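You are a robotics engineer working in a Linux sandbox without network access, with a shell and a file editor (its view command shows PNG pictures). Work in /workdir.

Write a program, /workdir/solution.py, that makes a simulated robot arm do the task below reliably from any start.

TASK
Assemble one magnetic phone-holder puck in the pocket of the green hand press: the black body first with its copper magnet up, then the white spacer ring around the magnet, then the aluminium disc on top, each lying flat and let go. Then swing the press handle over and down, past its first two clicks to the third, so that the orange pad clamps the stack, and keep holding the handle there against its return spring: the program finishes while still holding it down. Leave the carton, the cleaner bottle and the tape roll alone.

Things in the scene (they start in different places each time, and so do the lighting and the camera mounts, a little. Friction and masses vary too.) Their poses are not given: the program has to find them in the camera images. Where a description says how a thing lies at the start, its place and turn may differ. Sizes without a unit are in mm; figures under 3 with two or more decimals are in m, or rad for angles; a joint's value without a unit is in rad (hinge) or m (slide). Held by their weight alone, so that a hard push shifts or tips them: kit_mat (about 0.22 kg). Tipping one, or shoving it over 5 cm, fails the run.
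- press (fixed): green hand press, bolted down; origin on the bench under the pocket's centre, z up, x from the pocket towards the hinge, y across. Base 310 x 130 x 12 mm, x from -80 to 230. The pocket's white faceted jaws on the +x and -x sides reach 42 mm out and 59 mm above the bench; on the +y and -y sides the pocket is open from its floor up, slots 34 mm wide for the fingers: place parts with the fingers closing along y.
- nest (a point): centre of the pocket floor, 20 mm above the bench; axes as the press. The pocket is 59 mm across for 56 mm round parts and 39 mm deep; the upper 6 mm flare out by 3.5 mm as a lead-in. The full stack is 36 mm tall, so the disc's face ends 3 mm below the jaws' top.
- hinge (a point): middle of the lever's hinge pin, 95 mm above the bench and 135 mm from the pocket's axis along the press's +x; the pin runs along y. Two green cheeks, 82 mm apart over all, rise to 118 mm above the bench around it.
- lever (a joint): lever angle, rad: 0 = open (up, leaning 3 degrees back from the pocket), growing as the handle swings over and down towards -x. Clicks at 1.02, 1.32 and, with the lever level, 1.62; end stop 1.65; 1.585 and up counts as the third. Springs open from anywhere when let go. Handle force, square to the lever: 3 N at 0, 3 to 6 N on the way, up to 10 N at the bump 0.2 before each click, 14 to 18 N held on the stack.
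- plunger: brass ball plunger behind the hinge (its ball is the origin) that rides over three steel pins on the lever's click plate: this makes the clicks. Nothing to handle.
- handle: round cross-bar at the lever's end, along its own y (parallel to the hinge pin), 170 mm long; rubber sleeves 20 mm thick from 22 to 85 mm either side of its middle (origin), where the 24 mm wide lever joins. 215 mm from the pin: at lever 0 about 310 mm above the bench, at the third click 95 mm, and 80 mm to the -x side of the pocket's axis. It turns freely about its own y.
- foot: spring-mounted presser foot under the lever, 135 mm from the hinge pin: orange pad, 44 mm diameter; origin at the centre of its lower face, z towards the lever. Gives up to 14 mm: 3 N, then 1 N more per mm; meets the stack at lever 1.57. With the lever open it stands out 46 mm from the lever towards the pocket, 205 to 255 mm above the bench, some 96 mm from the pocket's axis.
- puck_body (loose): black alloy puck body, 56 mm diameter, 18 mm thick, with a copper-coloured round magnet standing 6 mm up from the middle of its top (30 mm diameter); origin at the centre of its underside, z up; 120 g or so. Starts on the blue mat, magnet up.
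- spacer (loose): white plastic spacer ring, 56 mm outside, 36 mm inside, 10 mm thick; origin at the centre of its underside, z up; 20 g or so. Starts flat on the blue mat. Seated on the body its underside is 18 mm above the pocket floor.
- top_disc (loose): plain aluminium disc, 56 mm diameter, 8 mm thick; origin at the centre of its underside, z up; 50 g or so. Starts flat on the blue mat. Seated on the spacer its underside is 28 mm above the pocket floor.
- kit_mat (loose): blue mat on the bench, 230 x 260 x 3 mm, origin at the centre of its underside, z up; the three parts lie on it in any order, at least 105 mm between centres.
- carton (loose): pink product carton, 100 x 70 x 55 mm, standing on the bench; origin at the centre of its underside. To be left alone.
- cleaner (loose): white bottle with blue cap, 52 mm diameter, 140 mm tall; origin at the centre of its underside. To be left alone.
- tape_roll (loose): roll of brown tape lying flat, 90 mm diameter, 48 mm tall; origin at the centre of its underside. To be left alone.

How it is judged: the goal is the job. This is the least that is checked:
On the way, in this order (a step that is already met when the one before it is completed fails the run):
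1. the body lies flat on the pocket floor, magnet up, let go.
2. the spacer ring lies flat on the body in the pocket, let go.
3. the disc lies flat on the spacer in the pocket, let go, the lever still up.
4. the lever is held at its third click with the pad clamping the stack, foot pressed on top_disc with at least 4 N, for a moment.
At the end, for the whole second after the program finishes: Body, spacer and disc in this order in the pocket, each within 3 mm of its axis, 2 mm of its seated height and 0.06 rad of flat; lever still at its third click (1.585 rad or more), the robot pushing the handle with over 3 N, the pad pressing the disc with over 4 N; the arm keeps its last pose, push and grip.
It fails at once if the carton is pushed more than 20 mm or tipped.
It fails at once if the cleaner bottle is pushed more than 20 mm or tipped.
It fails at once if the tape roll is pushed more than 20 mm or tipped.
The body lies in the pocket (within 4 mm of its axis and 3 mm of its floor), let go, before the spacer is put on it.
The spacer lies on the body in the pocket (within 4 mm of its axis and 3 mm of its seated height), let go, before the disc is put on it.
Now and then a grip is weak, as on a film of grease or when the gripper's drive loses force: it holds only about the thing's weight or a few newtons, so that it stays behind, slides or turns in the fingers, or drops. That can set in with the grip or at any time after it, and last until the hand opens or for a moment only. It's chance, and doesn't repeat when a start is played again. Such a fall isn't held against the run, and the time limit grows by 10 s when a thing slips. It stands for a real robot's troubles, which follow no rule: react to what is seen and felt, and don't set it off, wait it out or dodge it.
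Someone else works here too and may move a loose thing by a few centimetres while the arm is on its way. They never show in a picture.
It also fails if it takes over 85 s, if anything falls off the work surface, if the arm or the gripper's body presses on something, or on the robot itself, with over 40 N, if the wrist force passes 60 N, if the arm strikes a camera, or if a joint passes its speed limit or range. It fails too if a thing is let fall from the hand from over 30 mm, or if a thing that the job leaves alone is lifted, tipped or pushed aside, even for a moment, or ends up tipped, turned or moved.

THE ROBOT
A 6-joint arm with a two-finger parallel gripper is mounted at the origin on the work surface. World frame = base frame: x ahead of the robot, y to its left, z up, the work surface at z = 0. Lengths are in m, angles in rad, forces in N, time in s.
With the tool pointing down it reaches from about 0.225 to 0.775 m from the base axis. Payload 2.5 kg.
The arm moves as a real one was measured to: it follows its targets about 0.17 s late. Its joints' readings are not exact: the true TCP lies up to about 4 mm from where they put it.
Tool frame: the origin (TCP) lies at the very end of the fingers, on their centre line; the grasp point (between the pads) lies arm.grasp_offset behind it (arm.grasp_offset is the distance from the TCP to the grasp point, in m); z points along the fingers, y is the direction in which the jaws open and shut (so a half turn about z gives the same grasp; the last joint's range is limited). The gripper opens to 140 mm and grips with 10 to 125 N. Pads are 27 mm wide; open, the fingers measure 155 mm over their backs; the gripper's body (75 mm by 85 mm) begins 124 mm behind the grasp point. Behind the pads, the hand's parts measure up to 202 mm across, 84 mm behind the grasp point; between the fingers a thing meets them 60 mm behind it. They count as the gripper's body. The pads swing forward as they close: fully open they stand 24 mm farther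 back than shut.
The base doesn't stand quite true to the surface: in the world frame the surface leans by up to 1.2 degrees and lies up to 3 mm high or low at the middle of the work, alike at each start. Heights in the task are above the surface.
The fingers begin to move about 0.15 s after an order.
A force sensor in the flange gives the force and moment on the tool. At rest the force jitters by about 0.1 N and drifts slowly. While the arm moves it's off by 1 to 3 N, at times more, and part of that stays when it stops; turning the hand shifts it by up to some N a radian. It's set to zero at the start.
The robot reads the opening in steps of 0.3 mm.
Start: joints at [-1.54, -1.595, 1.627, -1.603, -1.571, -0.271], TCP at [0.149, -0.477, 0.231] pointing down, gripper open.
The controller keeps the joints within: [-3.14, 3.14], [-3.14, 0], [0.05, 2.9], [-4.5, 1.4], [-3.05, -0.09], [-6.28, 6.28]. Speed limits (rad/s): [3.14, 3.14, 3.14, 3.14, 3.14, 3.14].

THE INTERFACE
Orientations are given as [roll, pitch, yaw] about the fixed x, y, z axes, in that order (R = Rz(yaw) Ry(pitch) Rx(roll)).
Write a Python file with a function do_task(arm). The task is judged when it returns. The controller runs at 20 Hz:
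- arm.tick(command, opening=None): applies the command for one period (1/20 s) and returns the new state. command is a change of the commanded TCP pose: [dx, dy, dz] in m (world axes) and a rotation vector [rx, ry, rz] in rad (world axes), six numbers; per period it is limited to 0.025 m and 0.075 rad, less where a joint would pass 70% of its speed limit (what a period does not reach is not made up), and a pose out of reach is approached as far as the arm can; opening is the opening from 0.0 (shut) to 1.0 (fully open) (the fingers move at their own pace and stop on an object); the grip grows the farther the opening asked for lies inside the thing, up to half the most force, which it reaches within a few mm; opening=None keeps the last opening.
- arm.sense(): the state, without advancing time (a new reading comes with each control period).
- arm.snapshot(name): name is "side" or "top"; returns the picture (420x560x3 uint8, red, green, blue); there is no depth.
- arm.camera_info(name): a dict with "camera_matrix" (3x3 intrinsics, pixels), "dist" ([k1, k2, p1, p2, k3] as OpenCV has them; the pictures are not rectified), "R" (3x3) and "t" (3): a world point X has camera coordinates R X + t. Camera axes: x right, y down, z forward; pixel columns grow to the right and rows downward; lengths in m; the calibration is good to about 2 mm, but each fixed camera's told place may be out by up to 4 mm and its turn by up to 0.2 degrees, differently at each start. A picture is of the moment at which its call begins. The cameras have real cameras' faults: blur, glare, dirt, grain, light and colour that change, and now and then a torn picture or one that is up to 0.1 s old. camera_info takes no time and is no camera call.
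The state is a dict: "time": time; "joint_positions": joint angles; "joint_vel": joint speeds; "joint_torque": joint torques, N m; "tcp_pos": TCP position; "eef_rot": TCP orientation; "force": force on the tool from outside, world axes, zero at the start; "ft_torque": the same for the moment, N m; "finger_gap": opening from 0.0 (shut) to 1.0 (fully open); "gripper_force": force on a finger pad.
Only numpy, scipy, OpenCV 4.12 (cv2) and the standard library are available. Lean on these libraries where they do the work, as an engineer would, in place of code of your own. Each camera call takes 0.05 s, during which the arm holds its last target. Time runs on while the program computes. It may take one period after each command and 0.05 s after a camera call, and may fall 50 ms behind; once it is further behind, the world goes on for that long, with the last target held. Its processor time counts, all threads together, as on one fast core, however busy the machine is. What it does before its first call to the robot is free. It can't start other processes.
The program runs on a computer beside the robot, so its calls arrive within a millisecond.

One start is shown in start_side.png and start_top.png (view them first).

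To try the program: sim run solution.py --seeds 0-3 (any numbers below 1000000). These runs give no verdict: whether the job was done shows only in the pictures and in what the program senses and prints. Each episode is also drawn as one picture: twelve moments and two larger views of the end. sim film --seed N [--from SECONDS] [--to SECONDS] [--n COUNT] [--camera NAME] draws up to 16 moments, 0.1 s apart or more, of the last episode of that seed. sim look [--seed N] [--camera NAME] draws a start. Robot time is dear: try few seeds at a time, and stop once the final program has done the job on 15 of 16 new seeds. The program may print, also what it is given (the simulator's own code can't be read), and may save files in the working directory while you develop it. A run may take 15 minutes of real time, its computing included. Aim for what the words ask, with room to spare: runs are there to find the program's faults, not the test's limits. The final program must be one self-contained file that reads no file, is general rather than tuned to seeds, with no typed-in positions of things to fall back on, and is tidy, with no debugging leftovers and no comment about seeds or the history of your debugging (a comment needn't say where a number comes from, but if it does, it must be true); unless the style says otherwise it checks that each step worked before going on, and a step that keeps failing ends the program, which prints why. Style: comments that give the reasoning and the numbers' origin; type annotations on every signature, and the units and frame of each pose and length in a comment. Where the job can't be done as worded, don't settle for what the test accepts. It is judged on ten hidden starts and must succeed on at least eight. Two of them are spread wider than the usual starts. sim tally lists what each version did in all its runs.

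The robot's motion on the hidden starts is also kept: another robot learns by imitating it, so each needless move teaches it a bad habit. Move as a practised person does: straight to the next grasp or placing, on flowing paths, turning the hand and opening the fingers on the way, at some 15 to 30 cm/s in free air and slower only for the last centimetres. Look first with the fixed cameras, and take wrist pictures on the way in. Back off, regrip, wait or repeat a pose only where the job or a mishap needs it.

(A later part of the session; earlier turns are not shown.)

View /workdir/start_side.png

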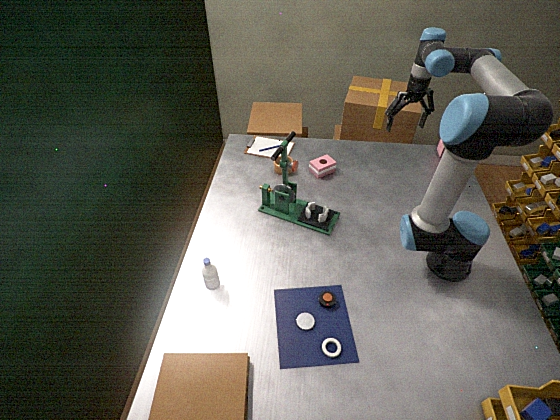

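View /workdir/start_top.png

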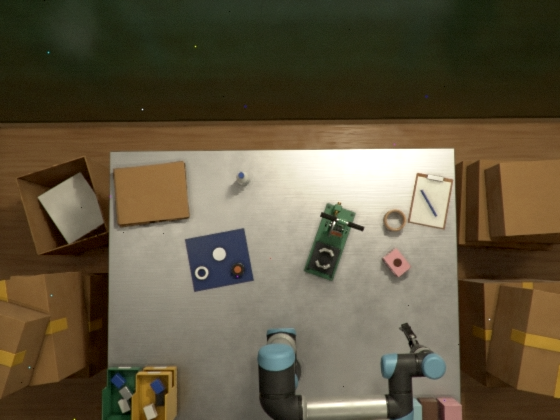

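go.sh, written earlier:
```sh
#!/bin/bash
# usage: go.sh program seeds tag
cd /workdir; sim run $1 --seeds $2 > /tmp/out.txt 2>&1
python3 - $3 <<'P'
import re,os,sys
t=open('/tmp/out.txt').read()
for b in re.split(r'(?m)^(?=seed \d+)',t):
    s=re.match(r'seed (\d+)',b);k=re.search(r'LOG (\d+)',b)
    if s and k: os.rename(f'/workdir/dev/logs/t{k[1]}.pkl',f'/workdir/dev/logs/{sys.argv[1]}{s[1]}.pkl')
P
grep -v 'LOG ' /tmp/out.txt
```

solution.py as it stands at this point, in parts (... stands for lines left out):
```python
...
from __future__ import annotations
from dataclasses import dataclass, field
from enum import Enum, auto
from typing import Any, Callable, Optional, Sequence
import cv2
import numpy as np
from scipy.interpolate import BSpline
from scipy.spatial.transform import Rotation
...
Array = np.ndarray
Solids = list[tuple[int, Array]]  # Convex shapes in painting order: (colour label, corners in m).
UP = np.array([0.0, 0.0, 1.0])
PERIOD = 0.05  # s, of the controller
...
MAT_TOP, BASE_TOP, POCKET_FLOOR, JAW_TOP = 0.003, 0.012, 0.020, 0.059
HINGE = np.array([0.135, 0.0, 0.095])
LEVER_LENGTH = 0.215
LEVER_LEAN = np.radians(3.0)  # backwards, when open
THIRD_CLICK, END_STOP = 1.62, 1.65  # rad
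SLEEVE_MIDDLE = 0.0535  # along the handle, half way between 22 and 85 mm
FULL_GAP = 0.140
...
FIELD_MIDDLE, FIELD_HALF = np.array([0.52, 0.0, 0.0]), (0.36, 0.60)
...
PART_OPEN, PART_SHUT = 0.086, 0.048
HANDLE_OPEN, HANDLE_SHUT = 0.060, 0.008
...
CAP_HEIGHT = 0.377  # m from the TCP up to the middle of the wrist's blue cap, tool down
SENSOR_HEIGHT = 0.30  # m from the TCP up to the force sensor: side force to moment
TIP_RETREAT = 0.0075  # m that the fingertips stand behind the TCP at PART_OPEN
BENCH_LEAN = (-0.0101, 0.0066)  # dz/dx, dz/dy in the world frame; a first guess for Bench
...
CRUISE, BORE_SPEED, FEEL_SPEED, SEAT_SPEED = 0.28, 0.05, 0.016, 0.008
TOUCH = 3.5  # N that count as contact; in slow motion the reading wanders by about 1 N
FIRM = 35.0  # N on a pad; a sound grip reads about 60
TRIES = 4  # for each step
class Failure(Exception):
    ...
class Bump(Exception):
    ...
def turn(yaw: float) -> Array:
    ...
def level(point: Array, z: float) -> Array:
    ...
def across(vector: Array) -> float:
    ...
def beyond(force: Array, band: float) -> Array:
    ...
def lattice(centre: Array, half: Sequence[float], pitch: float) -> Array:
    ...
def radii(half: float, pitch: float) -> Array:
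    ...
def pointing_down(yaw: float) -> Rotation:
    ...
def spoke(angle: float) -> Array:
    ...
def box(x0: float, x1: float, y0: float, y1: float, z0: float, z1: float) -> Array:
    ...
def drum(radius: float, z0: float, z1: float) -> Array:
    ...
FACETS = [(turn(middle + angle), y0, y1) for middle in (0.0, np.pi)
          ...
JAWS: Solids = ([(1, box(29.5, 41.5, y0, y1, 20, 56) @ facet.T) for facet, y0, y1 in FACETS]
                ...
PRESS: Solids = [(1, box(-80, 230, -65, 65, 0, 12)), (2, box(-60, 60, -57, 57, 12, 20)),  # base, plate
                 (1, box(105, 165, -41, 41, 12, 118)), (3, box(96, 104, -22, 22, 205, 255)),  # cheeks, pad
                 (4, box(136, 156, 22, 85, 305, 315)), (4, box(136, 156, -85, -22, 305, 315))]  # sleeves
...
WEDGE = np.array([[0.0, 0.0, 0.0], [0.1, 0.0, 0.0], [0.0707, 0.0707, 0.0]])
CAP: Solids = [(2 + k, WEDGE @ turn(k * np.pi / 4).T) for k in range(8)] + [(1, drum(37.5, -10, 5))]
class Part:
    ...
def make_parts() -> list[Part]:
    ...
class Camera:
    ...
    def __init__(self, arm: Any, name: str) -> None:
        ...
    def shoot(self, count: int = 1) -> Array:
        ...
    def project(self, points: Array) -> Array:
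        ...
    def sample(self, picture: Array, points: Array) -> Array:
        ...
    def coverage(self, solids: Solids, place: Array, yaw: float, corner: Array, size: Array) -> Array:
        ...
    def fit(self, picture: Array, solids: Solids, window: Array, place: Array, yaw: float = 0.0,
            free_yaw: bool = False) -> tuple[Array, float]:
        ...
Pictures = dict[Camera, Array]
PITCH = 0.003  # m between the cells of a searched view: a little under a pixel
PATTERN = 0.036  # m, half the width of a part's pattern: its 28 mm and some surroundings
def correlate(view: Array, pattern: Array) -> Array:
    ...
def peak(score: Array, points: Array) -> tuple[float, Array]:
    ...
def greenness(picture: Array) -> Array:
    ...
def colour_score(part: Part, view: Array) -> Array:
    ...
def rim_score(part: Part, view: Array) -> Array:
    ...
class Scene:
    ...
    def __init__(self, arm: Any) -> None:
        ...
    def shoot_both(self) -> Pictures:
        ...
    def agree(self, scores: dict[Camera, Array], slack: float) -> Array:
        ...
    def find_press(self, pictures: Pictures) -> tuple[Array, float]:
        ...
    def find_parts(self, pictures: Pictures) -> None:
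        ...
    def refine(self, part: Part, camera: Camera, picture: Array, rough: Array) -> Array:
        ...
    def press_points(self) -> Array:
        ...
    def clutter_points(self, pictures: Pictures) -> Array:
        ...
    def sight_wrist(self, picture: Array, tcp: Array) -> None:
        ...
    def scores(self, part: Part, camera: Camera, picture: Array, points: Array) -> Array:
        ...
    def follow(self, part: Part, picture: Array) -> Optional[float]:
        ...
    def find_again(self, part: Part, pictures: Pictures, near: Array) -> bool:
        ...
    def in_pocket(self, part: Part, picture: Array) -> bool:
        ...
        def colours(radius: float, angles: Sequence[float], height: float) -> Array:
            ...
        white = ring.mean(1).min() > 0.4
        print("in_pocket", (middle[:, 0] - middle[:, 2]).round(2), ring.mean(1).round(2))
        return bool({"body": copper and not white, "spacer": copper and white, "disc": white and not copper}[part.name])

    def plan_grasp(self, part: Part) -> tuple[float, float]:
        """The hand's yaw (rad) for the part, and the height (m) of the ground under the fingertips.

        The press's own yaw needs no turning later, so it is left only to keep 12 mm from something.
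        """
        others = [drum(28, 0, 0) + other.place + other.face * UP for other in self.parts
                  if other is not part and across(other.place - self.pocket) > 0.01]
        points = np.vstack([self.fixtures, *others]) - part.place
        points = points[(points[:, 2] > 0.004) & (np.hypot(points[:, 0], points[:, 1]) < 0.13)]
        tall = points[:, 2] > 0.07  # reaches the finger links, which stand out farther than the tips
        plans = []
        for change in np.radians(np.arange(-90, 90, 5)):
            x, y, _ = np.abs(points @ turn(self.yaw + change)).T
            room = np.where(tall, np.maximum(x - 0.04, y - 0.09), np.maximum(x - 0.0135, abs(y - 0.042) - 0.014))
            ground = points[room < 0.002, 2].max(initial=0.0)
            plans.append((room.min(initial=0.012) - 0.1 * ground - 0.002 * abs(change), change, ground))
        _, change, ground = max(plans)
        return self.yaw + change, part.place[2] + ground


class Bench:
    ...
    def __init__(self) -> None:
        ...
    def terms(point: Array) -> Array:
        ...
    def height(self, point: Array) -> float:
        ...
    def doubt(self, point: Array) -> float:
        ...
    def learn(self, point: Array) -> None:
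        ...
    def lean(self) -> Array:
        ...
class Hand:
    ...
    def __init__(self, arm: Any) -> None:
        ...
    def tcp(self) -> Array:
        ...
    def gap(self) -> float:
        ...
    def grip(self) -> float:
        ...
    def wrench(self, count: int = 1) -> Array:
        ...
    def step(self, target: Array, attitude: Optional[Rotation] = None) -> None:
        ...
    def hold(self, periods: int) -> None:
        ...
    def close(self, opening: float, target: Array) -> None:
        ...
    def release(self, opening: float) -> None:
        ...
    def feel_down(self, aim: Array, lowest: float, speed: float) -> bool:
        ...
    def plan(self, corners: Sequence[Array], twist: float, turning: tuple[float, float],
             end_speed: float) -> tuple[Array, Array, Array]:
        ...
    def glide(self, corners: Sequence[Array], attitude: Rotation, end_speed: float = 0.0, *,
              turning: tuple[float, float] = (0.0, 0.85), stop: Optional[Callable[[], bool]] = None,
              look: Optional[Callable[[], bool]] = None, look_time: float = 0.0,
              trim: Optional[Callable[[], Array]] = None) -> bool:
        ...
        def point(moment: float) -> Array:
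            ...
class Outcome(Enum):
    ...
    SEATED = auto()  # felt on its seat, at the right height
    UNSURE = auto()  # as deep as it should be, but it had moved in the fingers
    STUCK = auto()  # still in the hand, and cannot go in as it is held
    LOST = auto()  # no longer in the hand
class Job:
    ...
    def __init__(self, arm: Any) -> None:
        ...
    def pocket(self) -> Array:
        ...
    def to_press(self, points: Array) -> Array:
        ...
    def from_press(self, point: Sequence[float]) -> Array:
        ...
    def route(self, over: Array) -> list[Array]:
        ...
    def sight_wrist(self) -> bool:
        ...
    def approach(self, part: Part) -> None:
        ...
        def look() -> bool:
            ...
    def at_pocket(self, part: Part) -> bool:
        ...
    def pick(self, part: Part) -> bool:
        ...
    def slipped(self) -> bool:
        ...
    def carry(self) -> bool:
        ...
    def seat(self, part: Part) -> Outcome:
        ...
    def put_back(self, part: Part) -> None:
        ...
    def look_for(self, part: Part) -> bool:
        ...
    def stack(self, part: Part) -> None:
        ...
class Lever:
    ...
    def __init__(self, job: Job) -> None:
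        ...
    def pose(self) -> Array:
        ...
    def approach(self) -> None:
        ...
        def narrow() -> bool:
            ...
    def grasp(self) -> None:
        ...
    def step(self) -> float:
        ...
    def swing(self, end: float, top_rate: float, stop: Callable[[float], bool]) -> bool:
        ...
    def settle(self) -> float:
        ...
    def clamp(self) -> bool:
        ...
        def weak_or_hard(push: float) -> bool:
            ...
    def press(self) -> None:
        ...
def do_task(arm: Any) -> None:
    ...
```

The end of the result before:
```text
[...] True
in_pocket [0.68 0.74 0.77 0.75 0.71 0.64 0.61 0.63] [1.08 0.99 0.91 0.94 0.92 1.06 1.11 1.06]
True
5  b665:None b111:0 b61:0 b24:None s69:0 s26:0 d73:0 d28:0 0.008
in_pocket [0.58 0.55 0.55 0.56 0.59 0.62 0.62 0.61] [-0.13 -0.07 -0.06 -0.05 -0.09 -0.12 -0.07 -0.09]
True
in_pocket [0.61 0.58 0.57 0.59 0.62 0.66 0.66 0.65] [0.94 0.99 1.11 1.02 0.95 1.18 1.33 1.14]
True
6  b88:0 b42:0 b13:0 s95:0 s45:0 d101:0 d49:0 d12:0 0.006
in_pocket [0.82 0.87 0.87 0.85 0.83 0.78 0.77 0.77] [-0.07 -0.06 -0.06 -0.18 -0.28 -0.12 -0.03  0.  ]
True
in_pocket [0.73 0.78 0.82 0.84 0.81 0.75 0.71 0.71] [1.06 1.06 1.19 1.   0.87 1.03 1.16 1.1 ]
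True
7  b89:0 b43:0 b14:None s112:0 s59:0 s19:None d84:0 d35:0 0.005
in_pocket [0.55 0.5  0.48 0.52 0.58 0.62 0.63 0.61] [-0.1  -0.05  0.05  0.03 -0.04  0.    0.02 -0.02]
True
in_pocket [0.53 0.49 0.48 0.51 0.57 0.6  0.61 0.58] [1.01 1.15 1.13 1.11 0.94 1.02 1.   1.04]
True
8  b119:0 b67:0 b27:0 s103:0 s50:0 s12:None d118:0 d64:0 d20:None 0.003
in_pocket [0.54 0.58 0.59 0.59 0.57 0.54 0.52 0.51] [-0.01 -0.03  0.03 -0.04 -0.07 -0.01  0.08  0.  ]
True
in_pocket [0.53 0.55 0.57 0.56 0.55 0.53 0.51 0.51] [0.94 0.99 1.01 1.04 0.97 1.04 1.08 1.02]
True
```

```bash
cd /workdir; sed -i 's/np.maximum(x - 0.04, y - 0.09)/np.maximum(x - 0.05, y - 0.10)/; s/room.min(initial=0.012)/room.min(initial=0.006)/; s/keep 12 mm from/keep 6 mm from/' solution.py; dev/go.sh dev/run.py 3,9,11,13 b | cut -c1-190
```

```text
seed 3: ran (31.87 s, 0.28 s of it while the program computed)
  peaks (forces smoothed over 0.04 s; joint_speed as a share of its limit): {'wrist_N': 33.1, 'joint_speed': 0.35}
  printed:
    touch body 5.0167 True 0.3
    unsure body 9.3667 4.4 64.76851388812065
    The body was not felt on its seat (unsure): looking for it. 9.5667
    find_again [(0.77, array([ 0.417, -0.117,  0.   ])), (0.9, array([ 0.417, -0.114,  0.012])), (0.93, array([ 0.42 , -0.111,  0.02 ])), (0.86, array([ 0.42 , -0.105,  0.035])), (0.6, array
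    in_pocket [0.65 0.61 0.6  0.64 0.69 0.72 0.73 0.7 ] [-0.17 -0.13 -0.   -0.04 -0.09 -0.09 -0.06 -0.08]
    touch spacer 15.575 True -0.0
    search spacer 19.775 5.9
    search spacer 21.075 5.9
    search spacer 22.475 5.6
    search spacer 23.825 5.7
    search spacer 25.175 5.7
    search spacer 26.525 5.7
    search spacer 27.875 5.7
    search spacer 29.225 5.7
    Stopped: the hand ran into something.
seed 9: ran (41.22 s, 0.27 s of it while the program computed)
  peaks (forces smoothed over 0.04 s; joint_speed as a share of its limit): {'wrist_N': 20.66, 'joint_speed': 0.32}
  printed:
    touch body 5.2583 True 0.3
    seated body 10.1583 0.2 [-0.8 -0.   0. ] 64.58656780421734
    touch spacer 13.4083 True 0.2
    seated spacer 17.3583 0.3 [-0.3 -0.3  0. ] 62.83665507835394
    touch disc 20.0583 True -0.1
    search disc 23.0083 4.0
    unsure disc 23.4583 4.0 62.967714965343475
    The disc was not felt on its seat (unsure): looking for it. 23.7083
    find_again [(0.57, array([ 0.55 , -0.106,  0.   ])), (0.56, array([ 0.472, -0.085,  0.012])), (0.58, array([ 0.472, -0.082,  0.02 ])), (0.7, array([ 0.454, -0.082,  0.035])), (0.73, arra
    touch disc 28.6583 False -0.5
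    unsure disc 31.4083 -1.6 8.456946015357971
    The disc was not felt on its seat (unsure): looking for it. 31.6083
    find_again [(0.57, array([ 0.55 , -0.107,  0.   ])), (0.56, array([ 0.442, -0.077,  0.012])), (0.58, array([ 0.442, -0.074,  0.02 ])), (0.73, array([ 0.451, -0.08 ,  0.035])), (0.75, arr
    in_pocket [0.08 0.08 0.07 0.06 0.06 0.06 0.06 0.07] [0.85 0.83 0.88 0.91 0.86 0.9  0.9  0.88]
    handle 37.1083 0.016626000000000002 [-4.8  1.   5.3]
    clamp 39.8583 7.2 15.9 1.627 [0.0034 0.0013]
    Done: the stack is clamped and the handle held at its third click.
seed 11: stopped at 52.54 s: the force at the wrist passed 60 N (52.54 s, 0.29 s of it while the program computed)
  peaks (forces smoothed over 0.04 s; joint_speed as a share of its limit): {'wrist_N': 61.81, 'joint_speed': 0.32}
  printed:
    touch body 5.0083 True 0.4
    unsure body 9.6583 4.8 64.60411593317986
    The body was not felt on its seat (unsure): looking for it. 9.8583
    find_again [(0.79, array([ 0.455, -0.222,  0.   ])), (0.87, array([ 0.452, -0.213,  0.012])), (0.87, array([ 0.455, -0.213,  0.02 ])), (0.73, array([ 0.452, -0.204,  0.035])), (0.48, arr
    in_pocket [0.85 0.75 0.68 0.66 0.73 0.85 0.89 0.89] [-0.12 -0.02  0.14  0.12 -0.04 -0.05 -0.06 -0.08]
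    touch spacer 15.7083 True 0.1
    search spacer 20.0083 4.9
    search spacer 21.3583 4.9
    search spacer 22.6583 4.9
    search spacer 23.9083 4.9
    search spacer 25.1583 4.9
    search spacer 26.4583 4.9
    search spacer 27.7083 4.9
    search spacer 28.9583 4.9
    search spacer 30.2083 4.9
    The spacer was not felt on its seat (stuck): looking for it. 34.9083
    touch spacer 37.4083 True 0.1
    search spacer 41.6583 5.2
    search spacer 42.9583 5.2
    search spacer 44.2083 5.2
    search spacer 45.4083 5.2
    search spacer 46.6583 5.2
    search spacer 47.9083 5.2
    search spacer 49.1583 5.2
    search spacer 50.4083 5.2
    search spacer 51.6583 5.2
    Stopped: the hand ran into something.
seed 13: ran (31.93 s, 0.28 s of it while the program computed)
  peaks (forces smoothed over 0.04 s; joint_speed as a share of its limit): {'wrist_N': 16.38, 'joint_speed': 0.32}
  printed:
    touch body 5.55 True 0.4
    seated body 10.15 -0.1 [-0.6 -0.6  0. ] 64.17389117181301
    touch spacer 12.8 True 0.2
    seated spacer 16.35 0.1 [ 0.5 -0.5  0. ] 63.00040760841512
    touch disc 18.9 True -0.4
    unsure disc 22.15 -1.7 7.155502662062645
    The disc was not felt on its seat (unsure): looking for it. 22.35
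    find_again [(0.55, array([0.546, 0.062, 0.   ])), (0.6, array([0.543, 0.065, 0.012])), (0.61, array([0.543, 0.065, 0.02 ])), (0.73, array([0.555, 0.053, 0.035])), (0.74, array([0.552, 0.
    in_pocket [-0.06 -0.07 -0.06 -0.08 -0.08 -0.06 -0.05 -0.04] [1.11 1.22 1.24 1.44 1.31 1.3  1.2  1.14]
    handle 27.8 0.016626000000000002 [-0.8  0.3  3.5]
    clamp 30.55 7.8 16.2 1.625 [ 0.0029 -0.0026]
    Done: the stack is clamped and the handle held at its third click.
seed 3 drawn, picture: /workdir/pics/film_33_3.png
seed 9 drawn, picture: /workdir/pics/film_33_9.png
seed 11 drawn, picture: /workdir/pics/film_33_11.png
seed 13 drawn, picture: /workdir/pics/film_33_13.png
4 run
```

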